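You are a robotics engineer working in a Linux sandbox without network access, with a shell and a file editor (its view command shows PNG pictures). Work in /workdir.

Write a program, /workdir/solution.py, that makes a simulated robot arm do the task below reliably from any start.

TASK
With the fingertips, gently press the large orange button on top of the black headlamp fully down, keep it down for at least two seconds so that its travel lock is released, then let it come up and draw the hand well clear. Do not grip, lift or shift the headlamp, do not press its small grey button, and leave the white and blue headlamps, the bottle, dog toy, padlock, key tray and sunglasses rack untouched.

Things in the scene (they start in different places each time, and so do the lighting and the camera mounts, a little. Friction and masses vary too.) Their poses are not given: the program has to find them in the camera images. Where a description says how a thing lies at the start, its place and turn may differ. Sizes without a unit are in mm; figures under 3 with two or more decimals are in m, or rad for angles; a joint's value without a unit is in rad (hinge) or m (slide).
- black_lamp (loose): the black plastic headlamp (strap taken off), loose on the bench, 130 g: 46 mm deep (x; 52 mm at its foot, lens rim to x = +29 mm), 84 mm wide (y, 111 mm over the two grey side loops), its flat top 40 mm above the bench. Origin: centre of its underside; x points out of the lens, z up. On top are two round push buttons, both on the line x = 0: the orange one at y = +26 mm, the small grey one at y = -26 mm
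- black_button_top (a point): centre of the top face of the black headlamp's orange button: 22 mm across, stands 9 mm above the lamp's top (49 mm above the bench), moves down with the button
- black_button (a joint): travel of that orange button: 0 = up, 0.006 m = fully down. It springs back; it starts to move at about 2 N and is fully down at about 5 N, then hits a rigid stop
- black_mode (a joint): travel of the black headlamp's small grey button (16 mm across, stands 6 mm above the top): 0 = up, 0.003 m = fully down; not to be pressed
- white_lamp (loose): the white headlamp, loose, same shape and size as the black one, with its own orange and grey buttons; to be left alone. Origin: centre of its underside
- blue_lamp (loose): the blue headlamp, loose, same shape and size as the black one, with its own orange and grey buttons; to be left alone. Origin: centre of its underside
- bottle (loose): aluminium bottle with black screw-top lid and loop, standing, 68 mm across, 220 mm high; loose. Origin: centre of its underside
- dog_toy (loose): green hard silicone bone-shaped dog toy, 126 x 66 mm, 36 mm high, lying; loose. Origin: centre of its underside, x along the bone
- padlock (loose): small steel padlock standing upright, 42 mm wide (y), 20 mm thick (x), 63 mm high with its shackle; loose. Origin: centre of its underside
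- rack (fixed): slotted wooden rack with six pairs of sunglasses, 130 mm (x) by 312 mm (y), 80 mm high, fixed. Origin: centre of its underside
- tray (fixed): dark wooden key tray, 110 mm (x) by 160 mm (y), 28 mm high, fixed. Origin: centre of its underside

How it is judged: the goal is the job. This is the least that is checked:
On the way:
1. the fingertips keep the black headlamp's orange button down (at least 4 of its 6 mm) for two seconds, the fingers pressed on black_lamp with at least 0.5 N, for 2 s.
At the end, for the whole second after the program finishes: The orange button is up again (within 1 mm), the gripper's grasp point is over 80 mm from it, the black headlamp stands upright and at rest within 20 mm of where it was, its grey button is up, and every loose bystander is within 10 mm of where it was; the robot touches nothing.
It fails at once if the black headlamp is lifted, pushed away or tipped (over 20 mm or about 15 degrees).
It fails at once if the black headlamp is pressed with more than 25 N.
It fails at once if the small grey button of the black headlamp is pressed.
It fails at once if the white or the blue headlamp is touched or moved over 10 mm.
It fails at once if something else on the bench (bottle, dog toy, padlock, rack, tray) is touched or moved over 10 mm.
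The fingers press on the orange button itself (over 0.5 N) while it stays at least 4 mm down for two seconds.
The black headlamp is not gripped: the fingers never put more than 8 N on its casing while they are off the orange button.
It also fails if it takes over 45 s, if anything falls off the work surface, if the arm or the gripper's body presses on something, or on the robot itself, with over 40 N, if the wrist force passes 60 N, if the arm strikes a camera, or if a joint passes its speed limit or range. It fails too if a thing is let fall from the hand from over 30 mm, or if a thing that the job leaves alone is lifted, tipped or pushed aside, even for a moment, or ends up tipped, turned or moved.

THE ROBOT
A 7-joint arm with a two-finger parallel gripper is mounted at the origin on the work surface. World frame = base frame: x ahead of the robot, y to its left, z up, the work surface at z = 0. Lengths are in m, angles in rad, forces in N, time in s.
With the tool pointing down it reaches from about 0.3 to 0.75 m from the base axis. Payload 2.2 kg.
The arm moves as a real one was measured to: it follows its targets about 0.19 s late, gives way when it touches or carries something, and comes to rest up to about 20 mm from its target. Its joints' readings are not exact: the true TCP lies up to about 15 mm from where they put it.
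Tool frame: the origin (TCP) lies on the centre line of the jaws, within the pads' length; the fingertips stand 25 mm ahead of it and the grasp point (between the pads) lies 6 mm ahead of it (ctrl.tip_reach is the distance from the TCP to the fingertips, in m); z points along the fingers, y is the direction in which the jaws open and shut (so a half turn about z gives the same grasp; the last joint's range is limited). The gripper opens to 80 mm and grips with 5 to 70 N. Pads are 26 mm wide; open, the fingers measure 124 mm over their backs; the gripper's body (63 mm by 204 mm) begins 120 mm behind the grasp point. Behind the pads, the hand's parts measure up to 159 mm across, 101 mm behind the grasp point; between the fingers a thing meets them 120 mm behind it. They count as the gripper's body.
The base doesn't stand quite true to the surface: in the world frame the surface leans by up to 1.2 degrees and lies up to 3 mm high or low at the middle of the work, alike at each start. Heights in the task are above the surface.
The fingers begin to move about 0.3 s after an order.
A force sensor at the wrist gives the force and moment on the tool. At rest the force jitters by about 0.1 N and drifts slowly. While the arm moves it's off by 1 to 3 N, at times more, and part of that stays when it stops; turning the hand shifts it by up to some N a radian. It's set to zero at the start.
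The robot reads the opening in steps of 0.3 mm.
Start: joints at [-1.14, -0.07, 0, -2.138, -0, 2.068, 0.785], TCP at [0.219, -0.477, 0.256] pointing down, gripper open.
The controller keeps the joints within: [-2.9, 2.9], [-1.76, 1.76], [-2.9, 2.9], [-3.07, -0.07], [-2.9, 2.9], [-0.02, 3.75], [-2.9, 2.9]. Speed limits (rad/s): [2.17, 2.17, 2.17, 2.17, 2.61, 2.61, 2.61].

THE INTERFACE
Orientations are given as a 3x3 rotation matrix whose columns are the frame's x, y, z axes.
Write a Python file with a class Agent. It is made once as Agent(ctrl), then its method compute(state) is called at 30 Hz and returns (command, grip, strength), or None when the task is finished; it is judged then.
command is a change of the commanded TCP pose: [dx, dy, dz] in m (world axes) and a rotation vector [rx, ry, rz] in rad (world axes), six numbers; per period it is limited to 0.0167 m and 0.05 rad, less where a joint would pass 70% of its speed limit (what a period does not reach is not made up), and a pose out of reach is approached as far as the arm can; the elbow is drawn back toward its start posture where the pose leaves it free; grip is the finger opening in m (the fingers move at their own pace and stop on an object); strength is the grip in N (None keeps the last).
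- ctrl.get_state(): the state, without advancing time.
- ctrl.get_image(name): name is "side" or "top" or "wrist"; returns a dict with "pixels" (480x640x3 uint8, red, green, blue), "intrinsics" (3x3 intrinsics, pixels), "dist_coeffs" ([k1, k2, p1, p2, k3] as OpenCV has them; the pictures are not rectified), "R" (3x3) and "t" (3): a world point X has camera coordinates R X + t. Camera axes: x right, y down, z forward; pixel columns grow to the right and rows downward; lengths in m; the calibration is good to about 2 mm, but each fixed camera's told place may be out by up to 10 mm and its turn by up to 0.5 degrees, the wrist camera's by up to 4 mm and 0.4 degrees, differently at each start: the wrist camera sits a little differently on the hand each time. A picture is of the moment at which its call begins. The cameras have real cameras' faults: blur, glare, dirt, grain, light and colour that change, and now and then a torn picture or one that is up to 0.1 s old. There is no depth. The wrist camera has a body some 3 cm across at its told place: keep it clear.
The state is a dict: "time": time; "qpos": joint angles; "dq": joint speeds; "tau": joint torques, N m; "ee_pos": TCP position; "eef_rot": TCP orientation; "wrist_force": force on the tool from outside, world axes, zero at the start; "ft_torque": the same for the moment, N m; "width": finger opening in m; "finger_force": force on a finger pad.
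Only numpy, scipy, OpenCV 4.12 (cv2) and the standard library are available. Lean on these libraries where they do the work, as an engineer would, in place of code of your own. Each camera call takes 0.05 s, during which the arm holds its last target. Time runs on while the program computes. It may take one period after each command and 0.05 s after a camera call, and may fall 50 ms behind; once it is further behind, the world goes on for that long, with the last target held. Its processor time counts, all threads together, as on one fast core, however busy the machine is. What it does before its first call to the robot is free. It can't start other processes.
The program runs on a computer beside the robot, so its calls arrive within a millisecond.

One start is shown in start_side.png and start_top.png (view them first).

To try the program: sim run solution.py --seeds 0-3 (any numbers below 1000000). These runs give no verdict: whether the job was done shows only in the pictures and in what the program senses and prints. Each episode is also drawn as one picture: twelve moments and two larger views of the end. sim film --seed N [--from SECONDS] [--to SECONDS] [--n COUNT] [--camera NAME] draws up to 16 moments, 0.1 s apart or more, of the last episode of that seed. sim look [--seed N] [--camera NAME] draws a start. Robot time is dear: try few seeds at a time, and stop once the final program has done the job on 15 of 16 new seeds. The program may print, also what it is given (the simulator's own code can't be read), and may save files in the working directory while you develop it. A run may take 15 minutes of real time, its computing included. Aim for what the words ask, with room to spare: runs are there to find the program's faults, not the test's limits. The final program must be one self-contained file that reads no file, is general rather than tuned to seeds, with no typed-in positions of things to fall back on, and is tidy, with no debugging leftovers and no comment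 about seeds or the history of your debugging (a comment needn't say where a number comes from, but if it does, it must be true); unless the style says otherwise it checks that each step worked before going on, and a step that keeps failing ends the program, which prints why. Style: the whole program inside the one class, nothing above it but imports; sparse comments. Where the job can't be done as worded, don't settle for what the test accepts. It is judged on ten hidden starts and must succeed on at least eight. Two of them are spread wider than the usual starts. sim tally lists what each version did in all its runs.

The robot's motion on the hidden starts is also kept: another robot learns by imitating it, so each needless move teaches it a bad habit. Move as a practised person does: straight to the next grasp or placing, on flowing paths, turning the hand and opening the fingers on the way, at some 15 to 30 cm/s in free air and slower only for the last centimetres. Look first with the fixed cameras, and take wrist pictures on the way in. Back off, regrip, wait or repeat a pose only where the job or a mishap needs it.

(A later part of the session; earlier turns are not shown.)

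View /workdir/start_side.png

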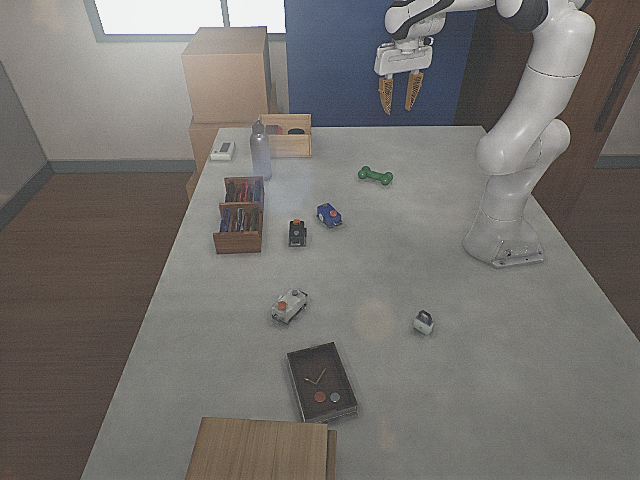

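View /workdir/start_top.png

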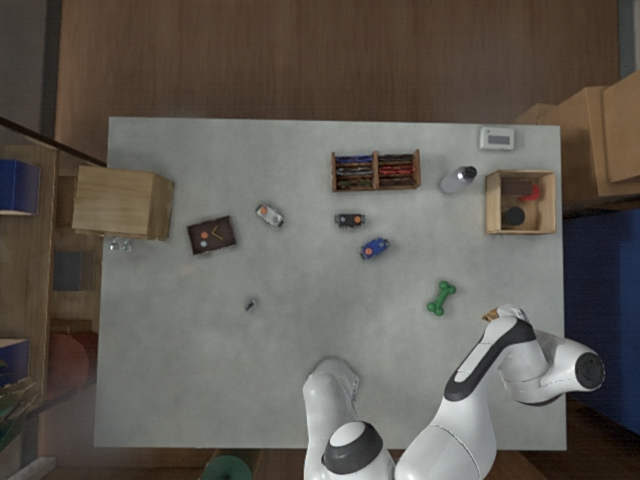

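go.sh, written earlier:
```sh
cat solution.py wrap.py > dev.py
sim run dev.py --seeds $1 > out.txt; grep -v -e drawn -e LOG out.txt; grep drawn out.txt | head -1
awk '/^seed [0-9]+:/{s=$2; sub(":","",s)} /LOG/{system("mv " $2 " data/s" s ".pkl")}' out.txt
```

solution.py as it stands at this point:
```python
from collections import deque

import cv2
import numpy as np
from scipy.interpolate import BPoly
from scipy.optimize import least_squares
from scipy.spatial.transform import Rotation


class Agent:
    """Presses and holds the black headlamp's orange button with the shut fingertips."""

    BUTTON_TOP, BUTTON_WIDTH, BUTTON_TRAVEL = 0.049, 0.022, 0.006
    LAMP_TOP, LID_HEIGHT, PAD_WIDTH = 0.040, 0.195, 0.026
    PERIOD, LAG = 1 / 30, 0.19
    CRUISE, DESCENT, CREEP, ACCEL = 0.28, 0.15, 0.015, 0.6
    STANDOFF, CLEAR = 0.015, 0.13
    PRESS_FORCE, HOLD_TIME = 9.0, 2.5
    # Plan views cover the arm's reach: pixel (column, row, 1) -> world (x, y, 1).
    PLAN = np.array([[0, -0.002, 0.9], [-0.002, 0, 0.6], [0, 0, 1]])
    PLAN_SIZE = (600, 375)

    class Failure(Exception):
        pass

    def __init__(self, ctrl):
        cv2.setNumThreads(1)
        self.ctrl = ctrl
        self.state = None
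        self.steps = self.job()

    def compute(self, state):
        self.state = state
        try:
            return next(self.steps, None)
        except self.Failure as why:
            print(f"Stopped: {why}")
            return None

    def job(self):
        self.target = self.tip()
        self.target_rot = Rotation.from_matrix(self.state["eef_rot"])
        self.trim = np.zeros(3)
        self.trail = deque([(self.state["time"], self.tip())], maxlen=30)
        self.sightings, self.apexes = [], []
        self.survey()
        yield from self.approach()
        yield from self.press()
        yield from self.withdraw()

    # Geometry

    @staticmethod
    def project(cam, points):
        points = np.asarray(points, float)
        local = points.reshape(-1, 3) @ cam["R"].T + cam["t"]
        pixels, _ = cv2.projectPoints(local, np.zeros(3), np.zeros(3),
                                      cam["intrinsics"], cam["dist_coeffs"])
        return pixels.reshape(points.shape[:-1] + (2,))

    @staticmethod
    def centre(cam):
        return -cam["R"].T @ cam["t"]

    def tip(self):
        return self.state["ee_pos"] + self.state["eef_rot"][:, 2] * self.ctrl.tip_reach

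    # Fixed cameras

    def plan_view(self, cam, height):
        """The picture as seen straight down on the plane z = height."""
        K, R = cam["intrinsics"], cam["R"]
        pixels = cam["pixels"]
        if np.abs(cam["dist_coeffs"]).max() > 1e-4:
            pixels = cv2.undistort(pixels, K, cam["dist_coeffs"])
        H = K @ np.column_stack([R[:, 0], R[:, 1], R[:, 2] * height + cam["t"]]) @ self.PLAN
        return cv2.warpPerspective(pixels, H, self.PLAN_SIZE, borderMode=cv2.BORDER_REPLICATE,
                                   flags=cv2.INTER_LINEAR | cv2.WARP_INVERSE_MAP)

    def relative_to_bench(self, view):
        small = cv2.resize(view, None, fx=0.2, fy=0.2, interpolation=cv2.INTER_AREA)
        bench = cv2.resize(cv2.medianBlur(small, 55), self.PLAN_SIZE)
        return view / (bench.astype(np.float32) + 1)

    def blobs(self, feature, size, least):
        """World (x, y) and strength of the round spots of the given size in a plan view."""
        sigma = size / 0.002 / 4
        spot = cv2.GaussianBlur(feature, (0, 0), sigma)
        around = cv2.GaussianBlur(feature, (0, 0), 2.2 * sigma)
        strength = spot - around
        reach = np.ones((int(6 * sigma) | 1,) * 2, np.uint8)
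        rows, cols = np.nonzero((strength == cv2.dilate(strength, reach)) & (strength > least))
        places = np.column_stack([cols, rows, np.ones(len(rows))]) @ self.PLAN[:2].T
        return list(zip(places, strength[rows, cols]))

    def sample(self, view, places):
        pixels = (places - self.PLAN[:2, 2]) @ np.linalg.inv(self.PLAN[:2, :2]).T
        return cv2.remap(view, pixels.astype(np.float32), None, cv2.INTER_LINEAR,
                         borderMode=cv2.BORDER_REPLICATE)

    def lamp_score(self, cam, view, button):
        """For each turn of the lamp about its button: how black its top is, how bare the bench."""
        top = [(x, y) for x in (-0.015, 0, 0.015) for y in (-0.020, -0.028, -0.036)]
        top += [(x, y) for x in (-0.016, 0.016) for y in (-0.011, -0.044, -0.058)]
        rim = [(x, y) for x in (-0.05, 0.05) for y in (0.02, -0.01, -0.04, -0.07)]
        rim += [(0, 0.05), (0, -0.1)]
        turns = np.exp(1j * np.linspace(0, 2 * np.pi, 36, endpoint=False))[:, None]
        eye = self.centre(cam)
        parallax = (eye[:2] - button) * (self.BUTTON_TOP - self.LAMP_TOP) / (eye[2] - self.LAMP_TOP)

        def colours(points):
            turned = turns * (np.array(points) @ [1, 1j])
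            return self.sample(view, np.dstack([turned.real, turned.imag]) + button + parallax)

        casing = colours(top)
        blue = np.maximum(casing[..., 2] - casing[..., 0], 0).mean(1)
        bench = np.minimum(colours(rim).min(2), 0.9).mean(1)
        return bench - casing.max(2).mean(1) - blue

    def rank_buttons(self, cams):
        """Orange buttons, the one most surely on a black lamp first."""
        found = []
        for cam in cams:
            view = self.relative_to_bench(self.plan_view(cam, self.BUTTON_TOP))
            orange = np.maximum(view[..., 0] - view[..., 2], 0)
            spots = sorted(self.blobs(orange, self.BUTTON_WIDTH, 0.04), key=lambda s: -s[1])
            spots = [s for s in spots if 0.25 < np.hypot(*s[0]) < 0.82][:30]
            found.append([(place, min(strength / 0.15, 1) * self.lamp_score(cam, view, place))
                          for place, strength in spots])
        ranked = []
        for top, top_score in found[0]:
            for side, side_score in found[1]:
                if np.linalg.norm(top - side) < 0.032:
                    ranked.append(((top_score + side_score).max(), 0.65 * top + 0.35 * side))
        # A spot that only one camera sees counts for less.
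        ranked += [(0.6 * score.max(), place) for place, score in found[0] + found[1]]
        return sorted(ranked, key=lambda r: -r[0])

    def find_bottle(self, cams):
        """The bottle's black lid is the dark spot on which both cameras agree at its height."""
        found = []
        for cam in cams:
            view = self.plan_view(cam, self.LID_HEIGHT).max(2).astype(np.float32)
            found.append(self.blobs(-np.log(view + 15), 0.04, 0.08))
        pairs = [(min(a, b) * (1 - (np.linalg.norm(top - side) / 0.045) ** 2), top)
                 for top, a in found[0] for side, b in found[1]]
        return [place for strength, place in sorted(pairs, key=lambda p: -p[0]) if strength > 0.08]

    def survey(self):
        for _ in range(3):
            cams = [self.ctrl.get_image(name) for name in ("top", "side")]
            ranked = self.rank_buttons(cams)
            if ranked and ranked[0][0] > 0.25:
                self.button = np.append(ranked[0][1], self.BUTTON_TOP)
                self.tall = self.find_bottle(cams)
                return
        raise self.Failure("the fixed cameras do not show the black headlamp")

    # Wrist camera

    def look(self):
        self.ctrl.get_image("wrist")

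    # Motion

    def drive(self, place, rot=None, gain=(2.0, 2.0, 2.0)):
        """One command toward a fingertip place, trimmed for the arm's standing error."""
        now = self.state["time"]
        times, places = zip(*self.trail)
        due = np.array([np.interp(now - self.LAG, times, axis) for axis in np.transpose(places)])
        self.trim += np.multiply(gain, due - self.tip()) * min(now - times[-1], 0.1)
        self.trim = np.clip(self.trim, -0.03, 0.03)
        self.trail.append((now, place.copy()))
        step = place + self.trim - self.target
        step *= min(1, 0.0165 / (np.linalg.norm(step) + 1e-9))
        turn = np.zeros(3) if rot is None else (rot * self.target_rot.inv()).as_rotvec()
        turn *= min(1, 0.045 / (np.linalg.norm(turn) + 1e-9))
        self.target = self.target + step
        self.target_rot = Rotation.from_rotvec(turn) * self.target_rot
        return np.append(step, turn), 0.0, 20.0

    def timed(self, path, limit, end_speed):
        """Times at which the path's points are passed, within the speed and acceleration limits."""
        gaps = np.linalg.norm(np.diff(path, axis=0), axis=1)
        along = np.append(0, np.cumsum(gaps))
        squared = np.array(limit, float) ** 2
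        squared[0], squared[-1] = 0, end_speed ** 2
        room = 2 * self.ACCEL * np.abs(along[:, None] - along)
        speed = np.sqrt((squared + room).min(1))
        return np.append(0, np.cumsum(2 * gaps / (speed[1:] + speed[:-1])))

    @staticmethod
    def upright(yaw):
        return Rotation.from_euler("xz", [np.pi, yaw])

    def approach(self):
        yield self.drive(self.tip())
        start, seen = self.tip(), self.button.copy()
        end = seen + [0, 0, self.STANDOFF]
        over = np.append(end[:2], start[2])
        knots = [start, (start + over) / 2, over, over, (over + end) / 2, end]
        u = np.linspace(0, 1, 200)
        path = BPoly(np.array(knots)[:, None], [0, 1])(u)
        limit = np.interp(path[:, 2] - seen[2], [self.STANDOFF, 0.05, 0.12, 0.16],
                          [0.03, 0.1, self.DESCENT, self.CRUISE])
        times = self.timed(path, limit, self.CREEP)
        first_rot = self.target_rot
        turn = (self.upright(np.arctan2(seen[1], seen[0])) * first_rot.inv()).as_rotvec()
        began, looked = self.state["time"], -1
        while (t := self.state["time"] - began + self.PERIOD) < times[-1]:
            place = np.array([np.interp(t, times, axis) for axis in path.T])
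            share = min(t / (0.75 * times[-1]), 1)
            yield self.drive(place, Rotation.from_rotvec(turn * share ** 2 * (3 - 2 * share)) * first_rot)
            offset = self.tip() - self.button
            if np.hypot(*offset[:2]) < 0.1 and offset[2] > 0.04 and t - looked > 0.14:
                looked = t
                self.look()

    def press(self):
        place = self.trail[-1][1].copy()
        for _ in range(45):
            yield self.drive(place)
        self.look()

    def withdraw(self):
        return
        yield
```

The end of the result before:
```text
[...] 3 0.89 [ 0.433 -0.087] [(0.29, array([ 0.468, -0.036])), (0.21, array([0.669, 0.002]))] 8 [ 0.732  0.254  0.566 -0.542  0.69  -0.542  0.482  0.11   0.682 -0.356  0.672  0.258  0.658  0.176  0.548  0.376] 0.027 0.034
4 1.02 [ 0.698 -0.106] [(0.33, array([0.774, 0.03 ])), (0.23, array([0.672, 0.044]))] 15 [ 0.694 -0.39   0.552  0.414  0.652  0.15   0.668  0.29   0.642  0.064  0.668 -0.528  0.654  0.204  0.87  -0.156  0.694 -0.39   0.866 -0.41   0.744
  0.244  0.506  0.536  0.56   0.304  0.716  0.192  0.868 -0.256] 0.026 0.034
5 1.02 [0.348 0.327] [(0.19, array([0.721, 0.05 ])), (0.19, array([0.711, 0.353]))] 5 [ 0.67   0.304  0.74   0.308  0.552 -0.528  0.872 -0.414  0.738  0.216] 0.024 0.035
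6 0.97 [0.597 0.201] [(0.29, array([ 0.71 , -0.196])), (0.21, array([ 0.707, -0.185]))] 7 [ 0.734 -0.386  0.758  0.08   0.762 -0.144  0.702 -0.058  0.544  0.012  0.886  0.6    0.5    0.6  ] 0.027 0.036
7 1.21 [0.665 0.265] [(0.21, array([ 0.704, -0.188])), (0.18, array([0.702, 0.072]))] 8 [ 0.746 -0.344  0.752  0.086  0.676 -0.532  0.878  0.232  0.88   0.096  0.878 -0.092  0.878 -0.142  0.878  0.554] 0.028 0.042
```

```bash
cd /workdir; sed -i 's/np.linalg.norm(top - side) < 0.032/np.linalg.norm(top - side) < 0.05/; s/0.65 \* top + 0.35 \* side/0.8 * top + 0.2 * side/; s/STANDOFF, CLEAR = 0.015/STANDOFF, CLEAR = 0.025/' solution.py; bash go.sh 4-5
cat > pl.py <<'E'
import pickle,numpy as np,sys,cv2
np.set_printoptions(precision=1,suppress=True,linewidth=200)
from scipy.spatial.transform import Rotation as Ro
L=pickle.load(open(f'data/s{sys.argv[1]}.pkl','rb'));S=L['st']
k=int(sys.argv[2]);t0=float(sys.argv[3]) if len(sys.argv)>3 else 0
for s in S[::k]:
    if s['time']<t0: continue
    tip=s['ee_pos']+s['eef_rot'][:,2]*.025
    print('%.2f'%s['time'],'ref-b',(s['ref']-s['button'])*1e3,'tip-b',(tip-s['button'])*1e3,'trim',s['trim']*1e3,'F',s['wrist_force']-s['zero'],'tilt',np.degrees(s['eef_rot'][:2,2]))
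W=[im['pixels'] for n,st,im in L['im'] if n=='wrist'][-12:]
while len(W)%4: W.append(W[0]*0)
cv2.imwrite('pics/w.png',cv2.resize(np.vstack([np.hstack(W[i:i+4]) for i in range(0,len(W),4)]),None,fx=.75,fy=.75)[...,::-1])
E
python3 pl.py 5 3; python3 pl.py 4 3
```

View /workdir/pics/w.png

```text
seed 4: ran (6.48 s)
  peaks (forces smoothed over 0.04 s; joint_speed as a share of its limit): {'wrist_N': 1.36, 'joint_speed': 0.32}
  printed:
seed 5: ran (7.22 s)
  peaks (forces smoothed over 0.04 s; joint_speed as a share of its limit): {'wrist_N': 1.34, 'joint_speed': 0.37}
  printed:
2 run
seed 4 drawn, picture: /workdir/pics/film_10_4.png
0.00 ref-b [-129.  -803.6  178.2] tip-b [-129.  -803.6  178.2] trim [0. 0. 0.] F [0. 0. 0.] tilt [-0.2  0.4]
0.20 ref-b [-128.1 -798.2  178.2] tip-b [-129.  -803.6  178.2] trim [ 0.  0. -0.] F [-0.1 -0.1  0.1] tilt [-0.2  0.4]
0.30 ref-b [-127.1 -791.5  178.2] tip-b [-129.  -803.7  178.2] trim [ 0.   0.2 -0. ] F [ 0.  -0.   0.1] tilt [-0.2  0.4]
0.40 ref-b [-124.7 -776.8  178.2] tip-b [-128.7 -802.8  177.5] trim [0.1 1.  0.1] F [-0.2 -0.3  0.4] tilt [-0.2  0.5]
0.50 ref-b [-121.4 -756.1  178.2] tip-b [-127.2 -798.8  175.5] trim [0.2 2.4 0.5] F [-0.5 -0.8 -0.3] tilt [-0.3  0.7]
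0.60 ref-b [-117.2 -730.   178.2] tip-b [-123.9 -788.2  173.3] trim [0.2 4.8 1.3] F [-0.5 -1.3 -0.4] tilt [-0.5  1. ]
0.70 ref-b [-112.8 -702.4  178.2] tip-b [-118.8 -770.3  172.6] trim [-0.1  7.9  2.4] F [-0.1 -1.6 -0.1] tilt [-0.8  1.3]
0.80 ref-b [-108.3 -674.7  178.2] tip-b [-112.5 -745.9  173.9] trim [-0.8 11.6  3.4] F [ 0.1 -0.2 -0.6] tilt [-1.   1.2]
0.90 ref-b [-103.9 -647.1  178.2] tip-b [-105.2 -716.9  176.5] trim [-2.1 15.2  3.9] F [ 0.3 -0.5 -0.3] tilt [-1.  1.]
1.00 ref-b [ -99.4 -619.4  178.2] tip-b [ -98.6 -685.5  179.2] trim [-3.8 18.2  3.9] F [-0.8  0.4  1.1] tilt [-0.9  0.7]
1.10 ref-b [ -95.  -591.8  178.2] tip-b [ -94.5 -652.5  181.2] trim [-5.6 20.2  3.4] F [-0.6 -0.3  1.4] tilt [-0.9  0.6]
1.20 ref-b [ -90.6 -564.1  178.2] tip-b [ -91.9 -619.9  182.2] trim [-7.2 21.1  2.7] F [-0.8  0.7  0.5] tilt [-0.9  0.5]
1.30 ref-b [ -86.1 -536.5  178.1] tip-b [ -90.  -588.5  182.3] trim [-8.3 21.2  1.9] F [-0.3  0.9  0.3] tilt [-0.9  0.5]
1.40 ref-b [ -81.7 -508.8  178. ] tip-b [ -88.  -558.2  181.8] trim [-8.9 20.8  1.1] F [ 0.2 -1.1 -0. ] tilt [-0.9  0.4]
1.50 ref-b [ -77.3 -481.2  178. ] tip-b [ -85.5 -529.1  181. ] trim [-9.  19.9  0.5] F [-0.9 -0.7  0.1] tilt [-0.9  0.4]
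1.60 ref-b [ -72.8 -453.6  177.8] tip-b [ -82.2 -500.8  180.1] trim [-8.9 18.9 -0. ] F [ 0.   0.5 -0.8] tilt [-0.9  0.3]
1.70 ref-b [ -68.4 -425.9  177.7] tip-b [ -78.5 -473.1  179.4] trim [-8.6 17.9 -0.3] F [-0.8 -0.  -0.2] tilt [-0.8  0.2]
1.80 ref-b [ -63.9 -398.3  177.5] tip-b [ -74.2 -445.7  178.8] trim [-8.2 16.8 -0.5] F [-0.4 -1.2 -0.3] tilt [-0.6  0.1]
1.90 ref-b [ -59.5 -370.6  177.2] tip-b [ -69.7 -418.4  178.3] trim [-7.9 15.8 -0.7] F [-0.1 -0.5 -0. ] tilt [-0.5  0. ]
2.00 ref-b [ -55.1 -343.   176.9] tip-b [ -65.  -391.2  178. ] trim [-7.6 15.  -0.8] F [-0.1 -0.6  0.7] tilt [-0.2 -0.1]
2.10 ref-b [ -50.6 -315.3  176.4] tip-b [ -60.4 -364.1  177.6] trim [-7.3 14.2 -0.9] F [ 0.7 -1.1  0.6] tilt [-0.  -0.1]
2.20 ref-b [ -46.2 -287.7  175.9] tip-b [ -57.7 -336.8  176.6] trim [-6.8 13.5 -0.9] F [-0.6 -0.1 -0.5] tilt [-0.  -0.1]
2.30 ref-b [ -41.8 -260.1  175.2] tip-b [ -57.6 -310.2  175. ] trim [-5.7 12.9 -0.7] F [-0.2 -1.1 -0.2] tilt [-0.1 -0.2]
2.40 ref-b [ -37.3 -232.4  174.2] tip-b [ -57.4 -284.6  174.3] trim [-3.6 12.7 -0.4] F [-1.2 -1.8 -0. ] tilt [-0.  -0.4]
2.50 ref-b [ -32.9 -204.8  173. ] tip-b [ -54.  -259.3  174.7] trim [-1.1 13.  -0.2] F [-0.7 -1.   0.3] tilt [ 0.4 -0.6]
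2.60 ref-b [ -28.4 -177.2  171.5] tip-b [ -48.6 -233.7  175.1] trim [ 1.4 13.6 -0.3] F [ 0.1 -0.8  0.5] tilt [ 0.9 -0.8]
2.70 ref-b [ -24.  -149.6  169.4] tip-b [ -42.  -207.6  175.1] trim [ 3.4 14.7 -0.7] F [-0.  -0.8  0.5] tilt [ 1.2 -0.8]
2.80 ref-b [ -19.6 -122.1  166.6] tip-b [ -35.1 -180.3  174.1] trim [ 5.  15.9 -1.3] F [ 0.1 -0.9  0.1] tilt [ 1.4 -0.7]
2.90 ref-b [-15.2 -94.8 162.7] tip-b [ -28.5 -151.7  172.1] trim [ 6.1 16.9 -1.8] F [ 0.4 -1.2 -0.1] tilt [ 1.3 -0.4]
3.00 ref-b [-10.9 -67.9 157. ] tip-b [ -22.7 -122.   169. ] trim [ 6.9 17.6 -2.4] F [ 0.2 -2.1  0.4] tilt [1.1 0.2]
3.10 ref-b [ -7.  -43.9 148.7] tip-b [-17.3 -93.7 164.8] trim [ 7.5 18.  -2.9] F [-0.4 -0.9  0.6] tilt [1.  0.4]
3.25 ref-b [ -2.9 -17.8 130.6] tip-b [-10.6 -55.3 155.7] trim [ 8.1 18.5 -3.8] F [-0.5  0.4  1. ] tilt [0.7 0.4]
3.40 ref-b [ -1.   -6.2 110.3] tip-b [ -4.1 -25.9 142.1] trim [ 8.3 19.4 -5.4] F [-0.4 -0.2  0. ] tilt [0.6 0.2]
3.55 ref-b [-0.3 -1.9 90.4] tip-b [  0.3  -4.3 121.7] trim [ 7.8 18.8 -7.4] F [ 0.1 -0.6 -0.1] tilt [0.4 0.2]
3.70 ref-b [-0.1 -0.5 72.1] tip-b [ 2.3  6.4 97.8] trim [ 7.  16.4 -8.5] F [ 0.1 -0.1 -0.7] tilt [-0.1  0.2]
3.85 ref-b [-0.  -0.1 55.7] tip-b [ 3.2 11.9 77.1] trim [ 6.  12.9 -8.7] F [-0.3 -1.2 -1.1] tilt [-0.5  0.3]
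4.00 ref-b [-0.  -0.  41.7] tip-b [ 4.1 13.  59.6] trim [ 4.8  8.9 -8.7] F [ 0.4 -0.5 -0.5] tilt [-0.8  0.4]
4.15 ref-b [-0.  -0.  32.3] tip-b [ 3.8 10.1 43.8] trim [ 3.6  5.5 -8.4] F [-0.4 -1.1 -0.6] tilt [-0.9  0.5]
4.30 ref-b [-0.  -0.  26.3] tip-b [ 2.4  6.4 31.1] trim [ 2.7  3.3 -7.6] F [-0.7 -1.   0. ] tilt [-1.   0.4]
4.40 ref-b [-0.  -0.  25.5] tip-b [ 1.6  4.4 25.3] trim [ 2.3  2.3 -6.8] F [ 0.4 -0.9  0. ] tilt [-1.1  0.4]
4.50 ref-b [-0.  -0.  25.5] tip-b [ 0.8  2.7 21.2] trim [ 2.1  1.6 -5.8] F [-0.2 -0.7 -0.5] tilt [-1.1  0.4]
4.60 ref-b [-0.  -0.  25.5] tip-b [ 0.3  1.6 19.6] trim [ 2.1  1.2 -4.7] F [-0.2 -1.  -0.1] tilt [-1.1  0.4]
4.70 ref-b [-0.  -0.  25.5] tip-b [ 0.4  1.3 19.3] trim [ 2.   1.  -3.5] F [-0.2 -1.1  0.2] tilt [-1.1  0.3]
4.80 ref-b [-0.  -0.  25.5] tip-b [ 0.5  1.1 19.1] trim [ 1.9  0.8 -2.2] F [-0.1 -0.9 -0.2] tilt [-1.1  0.3]
4.90 ref-b [-0.  -0.  25.5] tip-b [ 0.5  0.9 18.9] trim [ 1.8  0.6 -0.9] F [-0.1 -0.7  0. ] tilt [-1.1  0.2]
5.00 ref-b [-0.  -0.  25.5] tip-b [ 0.6  0.6 18.8] trim [1.7 0.4 0.4] F [-0.2 -0.8  0.1] tilt [-1.1  0.2]
5.10 ref-b [-0.  -0.  25.5] tip-b [ 0.8  0.4 18.8] trim [1.6 0.3 1.7] F [-0.  -0.4 -0.1] tilt [-1.   0.1]
5.20 ref-b [-0.  -0.  25.5] tip-b [ 1.2  0.4 19.3] trim [1.4 0.2 3. ] F [-0.3 -0.7 -0. ] tilt [-0.9  0.1]
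5.30 ref-b [-0.  -0.  25.5] tip-b [ 1.9  0.5 20.4] trim [1.  0.1 4.1] F [ 0.1 -0.9 -0.4] tilt [-0.8  0.1]
5.40 ref-b [-0.  -0.  25.5] tip-b [ 2.6  0.8 21.6] trim [0.6 0.  5. ] F [-0.1 -0.8 -0.6] tilt [-0.6  0.2]
5.50 ref-b [-0.  -0.  25.5] tip-b [ 3.2  1.2 22.9] trim [-0.  -0.2  5.6] F [-0.  -0.9 -0.2] tilt [-0.4  0.2]
5.60 ref-b [-0.  -0.  25.5] tip-b [ 3.7  1.5 23.9] trim [-0.7 -0.5  6. ] F [ 0.2 -1.  -0.4] tilt [-0.3  0.2]
5.70 ref-b [-0.  -0.  25.5] tip-b [ 3.9  1.8 24.7] trim [-1.5 -0.8  6.2] F [ 0.  -1.1 -0.3] tilt [-0.2  0.3]
5.80 ref-b [-0.  -0.  25.5] tip-b [ 4.1  2.1 25.3] trim [-2.3 -1.2  6.2] F [-0.1 -1.1 -0. ] tilt [-0.1  0.3]
0.00 ref-b [-477.  -368.1  178.2] tip-b [-477.  -368.1  178.2] trim [0. 0. 0.] F [0. 0. 0.] tilt [-0.2  0.4]
0.20 ref-b [-473.3 -365.1  178.2] tip-b [-477.  -368.   178.2] trim [0. 0. 0.] F [ 0.1  0.  -0.2] tilt [-0.2  0.4]
0.30 ref-b [-467.3 -360.5  178.2] tip-b [-477.  -368.   178.2] trim [0.2 0.1 0. ] F [-0.  -0.3  0. ] tilt [-0.2  0.4]
0.40 ref-b [-455.6 -351.5  178.2] tip-b [-475.8 -367.5  178.2] trim [ 0.6  0.5 -0. ] F [-0.9 -0.2  0.1] tilt [-0.2  0.4]
0.50 ref-b [-439.  -338.7  178.2] tip-b [-470.8 -365.   178.1] trim [1.3 1.3 0. ] F [-1.  -0.5  0.2] tilt [-0.2  0.4]
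0.60 ref-b [-418.  -322.5  178.2] tip-b [-459.9 -358.7  177.2] trim [2.4 2.8 0.1] F [-1.  -0.9  0.2] tilt [-0.3  0.5]
0.70 ref-b [-395.8 -305.4  178.2] tip-b [-442.6 -347.9  175.7] trim [3.6 4.8 0.5] F [-1.4 -1.1 -0.1] tilt [-0.5  0.6]
0.80 ref-b [-373.6 -288.3  178.2] tip-b [-419.9 -332.2  174.4] trim [4.6 7.1 1.2] F [ 0.2 -0.9  0.9] tilt [-0.6  0.7]
0.90 ref-b [-351.5 -271.2  178.2] tip-b [-394.4 -312.8  174.3] trim [5.  9.1 2. ] F [ 1.1  0.3 -0.5] tilt [-0.7  0.7]
1.00 ref-b [-329.3 -254.1  178.1] tip-b [-369.2 -292.1  175.1] trim [ 4.7 10.5  2.7] F [ 0.3 -0.4 -0.9] tilt [-0.7  0.6]
1.10 ref-b [-307.1 -237.   178. ] tip-b [-345.6 -271.6  176.4] trim [ 4.  11.1  3.1] F [1.  0.2 0.9] tilt [-0.7  0.4]
1.20 ref-b [-284.9 -219.8  177.9] tip-b [-324.7 -251.4  176.9] trim [ 3.4 11.1  3.4] F [ 0.1 -0.3 -0.5] tilt [-0.7  0.3]
1.30 ref-b [-262.8 -202.7  177.8] tip-b [-306.2 -231.3  176.8] trim [ 3.4 10.6  3.6] F [0.5 0.3 0. ] tilt [-0.7  0.2]
1.40 ref-b [-240.6 -185.6  177.5] tip-b [-288.7 -211.8  177.6] trim [4.3 9.4 3.8] F [ 0.5 -0.2 -1.2] tilt [-0.7  0.1]
1.50 ref-b [-218.4 -168.5  177.2] tip-b [-269.5 -193.3  179.6] trim [5.9 8.  3.6] F [ 0.4 -0.1 -1.4] tilt [-0.5 -0.1]
1.60 ref-b [-196.3 -151.4  176.7] tip-b [-247.8 -175.6  181.4] trim [7.8 6.3 2.9] F [-0.4 -0.3  0.3] tilt [-0.1 -0.2]
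1.70 ref-b [-174.1 -134.3  176. ] tip-b [-224.2 -158.2  181.9] trim [9.5 4.6 2. ] F [-0.1 -0.3 -0.2] tilt [ 0.4 -0. ]
1.80 ref-b [-152.  -117.2  175. ] tip-b [-200.1 -142.1  181. ] trim [10.9  3.   1.1] F [ 0.6 -0.5  0. ] tilt [0.7 0. ]
1.90 ref-b [-129.8 -100.2  173.7] tip-b [-175.9 -127.1  179. ] trim [11.8  1.8  0.4] F [0.7 0.1 0.4] tilt [ 0.9 -0. ]
2.00 ref-b [-107.7  -83.1  171.7] tip-b [-151.5 -112.4  176.4] trim [12.3  1.  -0.1] F [ 0.4 -0.6  0.7] tilt [ 1.2 -0.1]
2.10 ref-b [-85.6 -66.1 168.9] tip-b [-127.7  -97.2  173.6] trim [12.4  0.6 -0.2] F [ 0.1 -0.8  0.4] tilt [ 1.4 -0.1]
2.20 ref-b [-63.7 -49.2 164.7] tip-b [-105.1  -81.2  170.9] trim [12.4  0.5 -0.1] F [ 0.5 -0.3  0.3] tilt [ 1.5 -0.1]
2.30 ref-b [-42.3 -32.7 157.8] tip-b [-83.3 -64.7 168.1] trim [12.3  0.5  0. ] F [ 0.5  0.  -0.2] tilt [ 1.5 -0. ]
2.45 ref-b [-16.9 -13.  140.1] tip-b [-51.6 -39.6 162.4] trim [12.4  0.7 -0.2] F [1.8 0.4 0.8] tilt [1.5 0.1]
2.60 ref-b [ -5.5  -4.2 117.8] tip-b [-25.7 -19.1 151.7] trim [13.3  1.1 -1.6] F [0.7 0.  0.5] tilt [1.5 0.3]
2.75 ref-b [-1.7 -1.3 97.2] tip-b [ -6.7  -2.6 131.5] trim [13.4  0.6 -4. ] F [1.2 0.5 0.5] tilt [1.1 0.6]
2.90 ref-b [-0.5 -0.4 78.2] tip-b [  0.6   4.4 105.4] trim [12.6 -1.1 -5.4] F [1.2 0.6 0.1] tilt [0.  0.9]
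3.05 ref-b [-0.1 -0.1 61.2] tip-b [ 4.   3.8 81.7] trim [11.4 -2.7 -5.3] F [ 0.8 -0.2 -1.5] tilt [-0.3  1. ]
3.20 ref-b [-0. -0. 46.] tip-b [ 6.3  0.7 63.4] trim [ 9.6 -3.2 -4.6] F [ 1.4 -0.5 -0.5] tilt [-0.3  1. ]
3.35 ref-b [-0.  -0.  35.1] tip-b [ 8.  -1.8 49. ] trim [ 7.3 -2.9 -4.3] F [1.2 0.2 0. ] tilt [-0.3  0.9]
3.50 ref-b [-0. -0. 28.] tip-b [ 7.9 -2.7 36.5] trim [ 4.9 -2.2 -4. ] F [ 0.7 -0.1 -0.3] tilt [-0.2  0.7]
3.60 ref-b [-0.  -0.  25.1] tip-b [ 6.9 -2.6 29.8] trim [ 3.5 -1.6 -3.7] F [1.3 0.2 0.1] tilt [-0.3  0.6]
3.70 ref-b [-0.  -0.  25.1] tip-b [ 5.4 -2.7 24.4] trim [ 2.3 -1.1 -3.1] F [ 0.6 -0.1 -0.1] tilt [-0.3  0.4]
3.80 ref-b [-0.  -0.  25.1] tip-b [ 4.1 -2.9 20.8] trim [ 1.4 -0.5 -2.3] F [ 0.4 -0.2 -0.3] tilt [-0.3  0.2]
3.90 ref-b [-0.  -0.  25.1] tip-b [ 3.7 -3.2 19.1] trim [ 0.6  0.1 -1.2] F [ 0.4 -0.  -0.4] tilt [-0.3 -0.1]
4.00 ref-b [-0.  -0.  25.1] tip-b [ 3.8 -3.  18.5] trim [-0.1  0.7  0.1] F [ 0.6 -0.3 -0.1] tilt [-0.3 -0.2]
4.10 ref-b [-0.  -0.  25.1] tip-b [ 4.1 -2.4 18.2] trim [-0.9  1.2  1.5] F [ 0.5 -0.2 -0.2] tilt [-0.3 -0.2]
4.20 ref-b [-0.  -0.  25.1] tip-b [ 4.2 -1.8 18.3] trim [-1.7  1.7  2.8] F [ 0.6 -0.2 -0.1] tilt [-0.3 -0.2]
4.30 ref-b [-0.  -0.  25.1] tip-b [ 4.4 -1.4 19.2] trim [-2.6  2.   4.1] F [ 0.7 -0.3 -0.5] tilt [-0.3 -0.2]
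4.40 ref-b [-0.  -0.  25.1] tip-b [ 4.3 -0.9 20.6] trim [-3.5  2.2  5.1] F [ 0.6 -0.2  0.1] tilt [-0.2 -0.2]
4.50 ref-b [-0.  -0.  25.1] tip-b [ 3.8 -0.6 22.2] trim [-4.3  2.3  5.8] F [ 0.7 -0.1 -0.3] tilt [-0.2 -0.3]
4.60 ref-b [-0.  -0.  25.1] tip-b [ 3.  -0.4 23.5] trim [-4.9  2.4  6.2] F [ 0.6 -0.1 -0.3] tilt [-0.2 -0.3]
4.70 ref-b [-0.  -0.  25.1] tip-b [ 2.1 -0.3 24.5] trim [-5.4  2.5  6.4] F [ 0.8 -0.3  0. ] tilt [-0.2 -0.3]
4.80 ref-b [-0.  -0.  25.1] tip-b [ 1.1 -0.3 25. ] trim [-5.7  2.5  6.4] F [ 0.7 -0.5  0.1] tilt [-0.3 -0.3]
4.90 ref-b [-0.  -0.  25.1] tip-b [ 0.3 -0.3 25.4] trim [-5.8  2.6  6.4] F [ 0.9 -0.3 -0.2] tilt [-0.3 -0.3]
5.00 ref-b [-0.  -0.  25.1] tip-b [-0.2 -0.3 25.4] trim [-5.8  2.6  6.3] F [ 0.7 -0.1 -0. ] tilt [-0.3 -0.4]
5.10 ref-b [-0.  -0.  25.1] tip-b [-0.6 -0.3 25.3] trim [-5.7  2.7  6.3] F [ 0.6  0.  -0.3] tilt [-0.3 -0.4]
```

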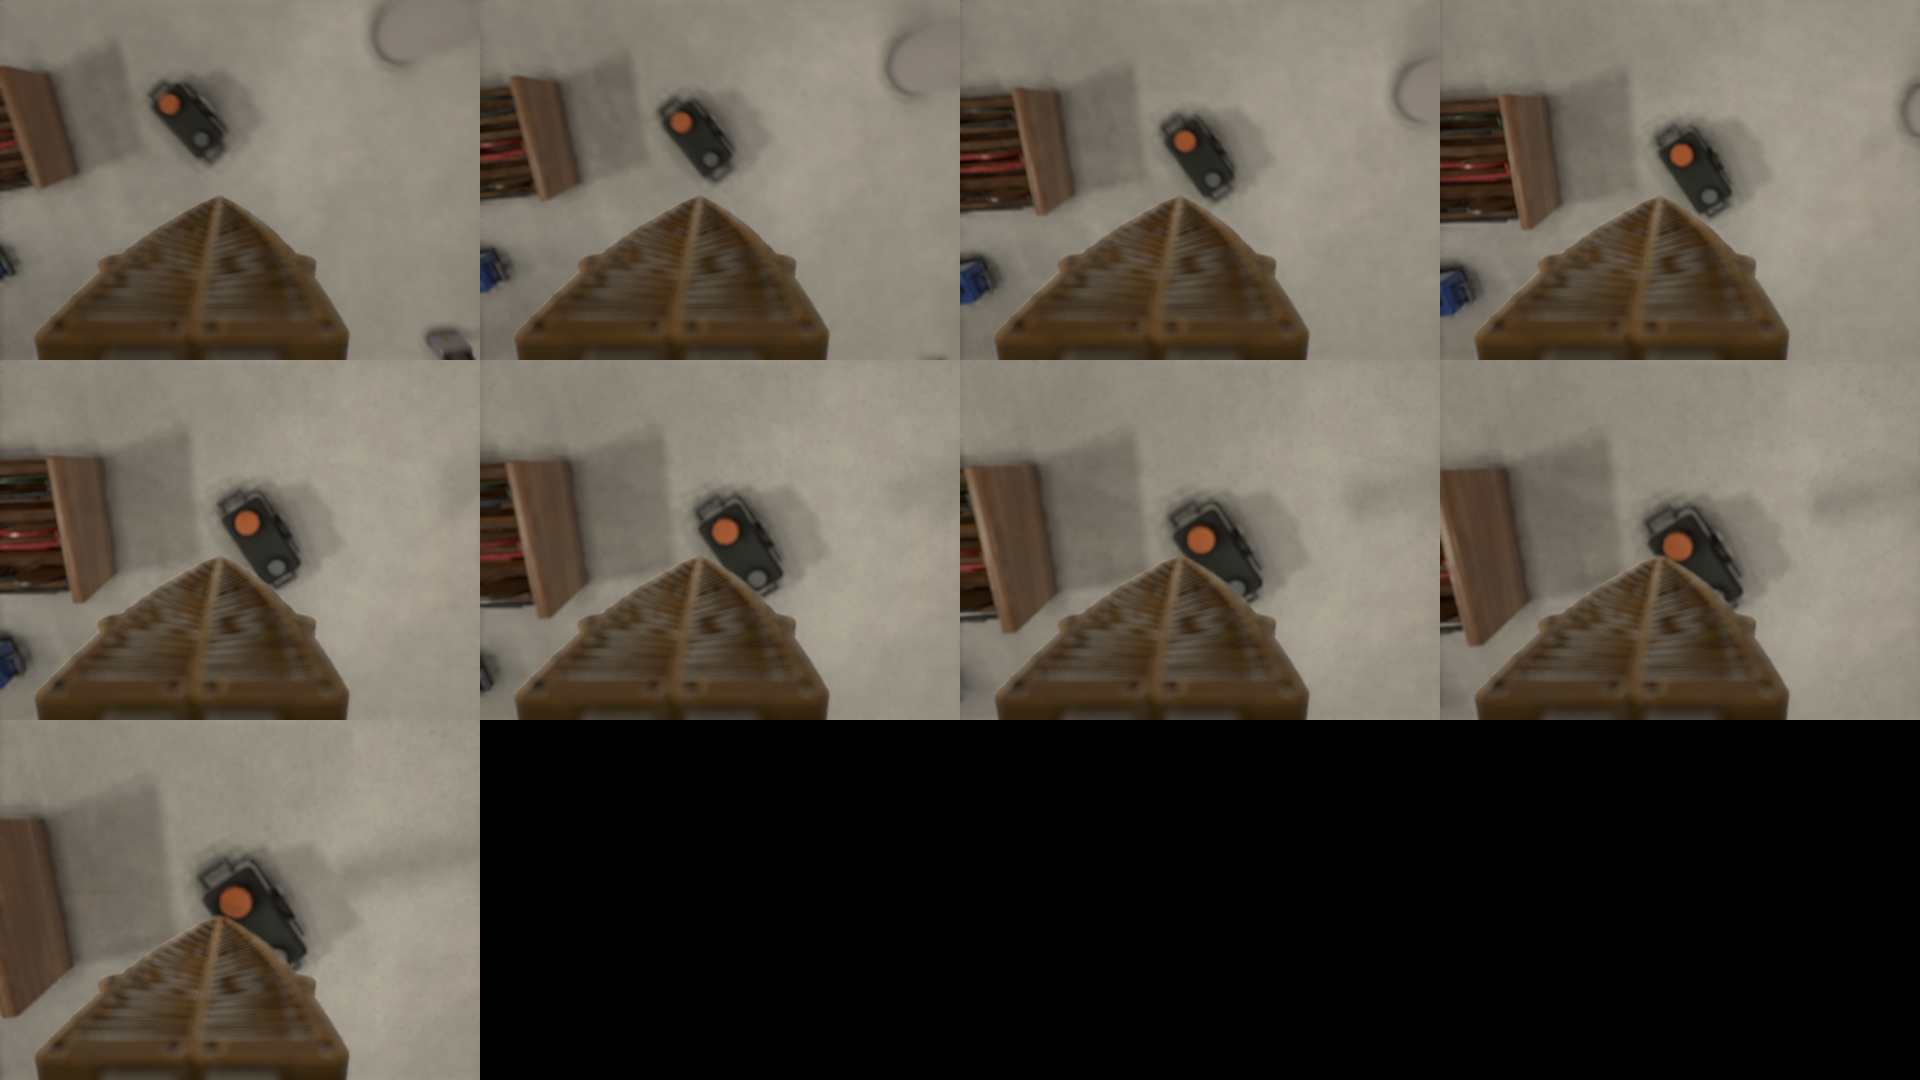

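```bash
cd /workdir; cat > kin.py <<'E'
import numpy as np
from scipy.spatial.transform import Rotation as Ro
DH=[(0,.333,0),(0,0,-np.pi/2),(0,.316,np.pi/2),(.0825,0,np.pi/2),(-.0825,.384,-np.pi/2),(0,0,np.pi/2),(.088,0,np.pi/2)]
Q0=np.array([-1.14,-.07,0,-2.138,0,2.068,.785])
TOOL=[0.107+0.2]
def fk(q):
    T=np.eye(4);o=[];z=[]
    for (a,d,al),t in zip(DH,q):
        ca,sa,c,s=np.cos(al),np.sin(al),np.cos(t),np.sin(t)
        T=T@np.array([[c,-s,0,a],[s*ca,c*ca,-sa,-d*sa],[s*sa,c*sa,ca,d*ca],[0,0,0,1]]);o.append(T[:3,3]);z.append(T[:3,2])
    p=T[:3,3]+T[:3,2]*TOOL[0];c=2**-.5;R=T[:3,:3]@np.array([[c,c,0],[-c,c,0],[0,0,1]])
    z=np.array(z);J=np.vstack([np.cross(z,p-np.array(o)).T,z.T]);return p,R,J
def ik(q,p,R):
    for _ in range(2):
        p0,R0,J=fk(q);Ji=np.linalg.pinv(J);q=q+Ji@np.append(p-p0,Ro.from_matrix(R@R0.T).as_rotvec())+(np.eye(7)-Ji@J)@(Q0-q)*NULL[0]
    return q
NULL=[0.02]
E
cat > id.py <<'E'
import pickle,numpy as np,cv2
from kin import *
np.set_printoptions(precision=4,suppress=True,linewidth=200)
S=pickle.load(open('data/s5.pkl','rb'))['st']
for s in S[::50]:
    p,R,J=fk(s['qpos']);print(R.T@(s['ee_pos']-p),Ro.from_matrix(R.T@s['eef_rot']).as_rotvec())
for s in S[::6]: print('%.2f'%s['time'],s['qpos'],s['dq'].round(2))
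E
python3 id.py; python3 -c "import matplotlib; print(matplotlib.__version__)"
```

```text
[ 0.     -0.     -0.0197] [0.     0.     0.0004]
[-0.     -0.     -0.0197] [ 0.     -0.      0.0004]
[ 0.     -0.     -0.0197] [0.     0.     0.0004]
[ 0.     -0.     -0.0197] [0.     0.     0.0004]
0.00 [-1.14   -0.0626  0.     -2.1379  0.      2.068   0.785 ] [-0. -0.  0.  0.  0. -0. -0.]
0.30 [-1.14   -0.0626 -0.     -2.1379 -0.      2.0681  0.785 ] [-0. -0. -0. -0. -0.  0.  0.]
0.50 [-1.1338 -0.0655  0.0009 -2.1472  0.      2.0681  0.7849] [ 0.07 -0.08  0.03 -0.14  0.   -0.   -0.01]
0.70 [-1.1105 -0.1168  0.0176 -2.2106 -0.      2.0681  0.7755] [ 0.17 -0.46  0.14 -0.5  -0.   -0.   -0.06]
0.90 [-1.0626 -0.2413  0.05   -2.3332  0.0065  2.0681  0.7587] [ 0.3  -0.75  0.17 -0.69  0.09  0.   -0.13]
1.10 [-0.9938 -0.3996  0.0829 -2.4705  0.0292  2.0547  0.7244] [ 0.38 -0.8   0.15 -0.66  0.13 -0.14 -0.22]
1.30 [-0.9071 -0.554   0.1098 -2.5911  0.0573  2.0216  0.6762] [ 0.48 -0.73  0.12 -0.54  0.15 -0.18 -0.25]
1.50 [-0.8006 -0.686   0.1355 -2.6845  0.0878  1.9848  0.6269] [ 0.58 -0.59  0.13 -0.39  0.16 -0.18 -0.23]
1.70 [-0.6752 -0.7877  0.1649 -2.7484  0.1212  1.9514  0.5857] [ 0.66 -0.43  0.16 -0.25  0.17 -0.15 -0.18]
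1.90 [-0.5375 -0.8551  0.2012 -2.7854  0.1586  1.9286  0.5541] [ 0.71 -0.25  0.2  -0.12  0.19 -0.08 -0.14]
2.10 [-0.3961 -0.8845  0.2442 -2.7985  0.1978  1.9224  0.5312] [ 0.7  -0.05  0.23 -0.01  0.19 -0.   -0.09]
2.30 [-0.258  -0.8855  0.2896 -2.7983  0.2337  1.9224  0.5155] [ 0.67  0.02  0.23  0.01  0.16 -0.   -0.06]
2.50 [-0.1289 -0.8592  0.3341 -2.7799  0.2574  1.9437  0.5096] [0.6  0.28 0.22 0.19 0.08 0.21 0.  ]
2.70 [-0.0207 -0.7714  0.3772 -2.7253  0.264   1.9941  0.5096] [0.47 0.57 0.22 0.35 0.   0.28 0.  ]
2.90 [ 0.0586 -0.641   0.424  -2.6448  0.2641  2.0525  0.5096] [ 0.33  0.71  0.25  0.44 -0.    0.3  -0.  ]
3.10 [ 0.1152 -0.4928  0.4743 -2.551   0.2507  2.11    0.5281] [ 0.25  0.77  0.24  0.49 -0.2   0.29  0.25]
3.40 [ 0.172  -0.2758  0.5334 -2.4285  0.1669  2.1939  0.6247] [ 0.13  0.66  0.15  0.3  -0.28  0.28  0.33]
3.70 [ 0.2077 -0.1017  0.5484 -2.3913  0.0769  2.3049  0.7197] [ 0.07  0.44  0.    0.   -0.2   0.32  0.19]
4.00 [ 0.2321  0.0017  0.5295 -2.3989  0.0208  2.3953  0.7623] [ 0.09  0.23 -0.12 -0.07 -0.12  0.24  0.06]
4.30 [ 0.2638  0.052   0.4875 -2.4325 -0.0102  2.4703  0.7762] [ 0.1   0.11 -0.12 -0.09 -0.05  0.17  0.01]
4.50 [ 0.2888  0.0654  0.458  -2.4485 -0.017   2.4979  0.7777] [ 0.14  0.03 -0.16 -0.05 -0.    0.07  0.  ]
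4.70 [ 0.3187  0.0663  0.427  -2.4523 -0.0169  2.5022  0.7777] [ 0.15 -0.   -0.15 -0.   -0.    0.    0.  ]
4.90 [ 0.3477  0.0664  0.3982 -2.4523 -0.017   2.5022  0.7777] [ 0.14 -0.   -0.14 -0.    0.   -0.   -0.  ]
5.10 [ 0.3746  0.066   0.3712 -2.4522 -0.0169  2.5022  0.7777] [ 0.13 -0.01 -0.13 -0.    0.    0.   -0.  ]
5.30 [ 0.3999  0.0618  0.3461 -2.4523 -0.0169  2.5022  0.7777] [ 0.12 -0.03 -0.12  0.    0.   -0.   -0.  ]
5.50 [ 0.4239  0.0558  0.3229 -2.4522 -0.0169  2.5022  0.7777] [ 0.12 -0.03 -0.11 -0.   -0.   -0.    0.  ]
5.70 [ 0.4465  0.0514  0.3015 -2.4523 -0.0169  2.5022  0.7777] [ 0.11 -0.02 -0.11 -0.   -0.    0.    0.  ]
Traceback (most recent call last):
  File "<string>", line 1, in <module>
    import matplotlib; print(matplotlib.__version__)
    ^^^^^^^^^^^^^^^^^
ModuleNotFoundError: No module named 'matplotlib'
```

```bash
cd /workdir; sed -i 's/0.107+0.2\]/0.107+0.1803]/' kin.py; cat > id.py <<'E'
import pickle,numpy as np
from kin import *
import kin
from scipy.optimize import least_squares
np.set_printoptions(precision=4,suppress=True,linewidth=200)
from solution import Agent
runs=[]
def targets(S,null):
    kin.NULL[0]=null
    q=S[0]['qpos'].copy();out=[]
    R0=Ro.from_matrix(S[0]['eef_rot']);b=S[-1]['button'];turn=(Agent.upright(np.arctan2(b[1],b[0]))*R0.inv()).as_rotvec()
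    T=S[-47]['time']-S[1]['time']+.033
    for s in S:
        sh=np.clip((s['time']-S[1]['time']+.033)/(.75*T),0,1);R=(Ro.from_rotvec(turn*sh*sh*(3-2*sh))*R0).as_matrix()
        q=ik(q,s['target']-R[:,2]*.025+[0,0,.004],R);out.append(q)
    return np.array(out)
def sim(p,t,qt,q0):
    w,lag,f,off,dl=p;dt=.005;tt=np.arange(0,t[-1],dt);u=np.interp(tt-dl,t,qt)+off;q=q0;v=0;o=[]
    for x in u:
        v+=dt*w*w*(x-q-lag*v);v=np.sign(v)*max(abs(v)-dt*w*w*f,0);q+=v*dt;o.append(q)
    return np.interp(t,tt,o)
SS=[pickle.load(open(f'data/s{i}.pkl','rb'))['st'] for i in(4,5)]
best=None
for null in(.002,.004,.006,.008,.012):
    Q=[targets(S,null) for S in SS];print(null,Q[1][-1]-SS[1][-1]['qpos'],Q[0][-1]-SS[0][-1]['qpos'])
    e=abs(Q[1][-1][0]-SS[1][-1]['qpos'][0]-.02)
    if best is None or e<best[0]:best=(e,null,Q)
Q=best[2];P=[]
for j in range(7):
    def res(p): return np.concatenate([sim(p,np.array([s['time'] for s in S]),q[:,j],S[0]['qpos'][j])-np.array([s['qpos'][j] for s in S]) for S,q in zip(SS,Q)])
    r=least_squares(res,[10,.15,.005,0,.03],bounds=([2,0,0,-.02,0],[40,.4,.05,.02,.12]),x_scale=[1,.01,.001,.001,.01],diff_step=1e-2);print(j,r.x,r.fun.std());P.append(r.x)
np.save('data/P.npy',P);print(best[1])
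E
python3 id.py
```

```text
0.002 [-0.7373 -0.034   0.7433 -0.0165 -0.0043 -0.0256  0.0247] [-0.2094 -0.0024  0.2581 -0.0273 -0.171  -0.0169  0.0828]
0.004 [-0.6974 -0.035   0.7035 -0.0165 -0.0025 -0.0256  0.0234] [-0.1858 -0.008   0.2283 -0.0282 -0.1491 -0.0134  0.0707]
0.006 [-0.6762 -0.0354  0.6824 -0.0165 -0.0017 -0.0256  0.0228] [-0.1699 -0.0115  0.2084 -0.0288 -0.1345 -0.0112  0.0626]
0.008 [-0.665  -0.0356  0.6712 -0.0165 -0.0012 -0.0256  0.0225] [-0.1592 -0.0137  0.1951 -0.0292 -0.1249 -0.0099  0.0572]
0.012 [-0.6564 -0.0358  0.6625 -0.0165 -0.0009 -0.0256  0.0222] [-0.1473 -0.0161  0.1802 -0.0296 -0.1142 -0.0085  0.0512]
0 [17.0174  0.0474  0.0465  0.02    0.0135] 0.18214559011765602
1 [8.4705 0.1846 0.0326 0.0134 0.0638] 0.01416610745952486
2 [36.9649  0.3705  0.0422 -0.0198  0.0707] 0.1946628550781821
3 [ 6.7564  0.2517  0.0249 -0.0135  0.0334] 0.009301739230423548
4 [38.608  0.4    0.05   0.02   0.   ] 0.03506969285015842
5 [40.      0.1981  0.0146  0.02    0.    ] 0.010771686536682796
6 [39.961   0.3385  0.05    0.0077  0.    ] 0.026161753747576944
0.012
scipy/optimize/_lsq/trf.py:353: RuntimeWarning: overflow encountered in dot
  cost_new = 0.5 * np.dot(f_new, f_new)
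scipy/optimize/_lsq/common.py:115: RuntimeWarning: overflow encountered in power
  phi_prime = -np.sum(suf ** 2 / denom**3) / p_norm
scipy/optimize/_lsq/common.py:283: RuntimeWarning: overflow encountered in dot
  a = np.dot(v, v)
scipy/optimize/_lsq/common.py:285: RuntimeWarning: overflow encountered in dot
  a += np.dot(s * diag, s)
scipy/optimize/_lsq/common.py:320: RuntimeWarning: invalid value encountered in multiply
  y = t * (a * t + b) + c
scipy/optimize/_lsq/common.py:154: RuntimeWarning: divide by zero encountered in scalar divide
  ratio = phi / phi_prime
scipy/optimize/_lsq/common.py:156: RuntimeWarning: invalid value encountered in scalar multiply
  alpha -= (phi + Delta) * ratio / Delta
scipy/optimize/_lsq/common.py:398: RuntimeWarning: invalid value encountered in cast
  return min_step, np.equal(steps, min_step) * np.sign(s).astype(int)
```

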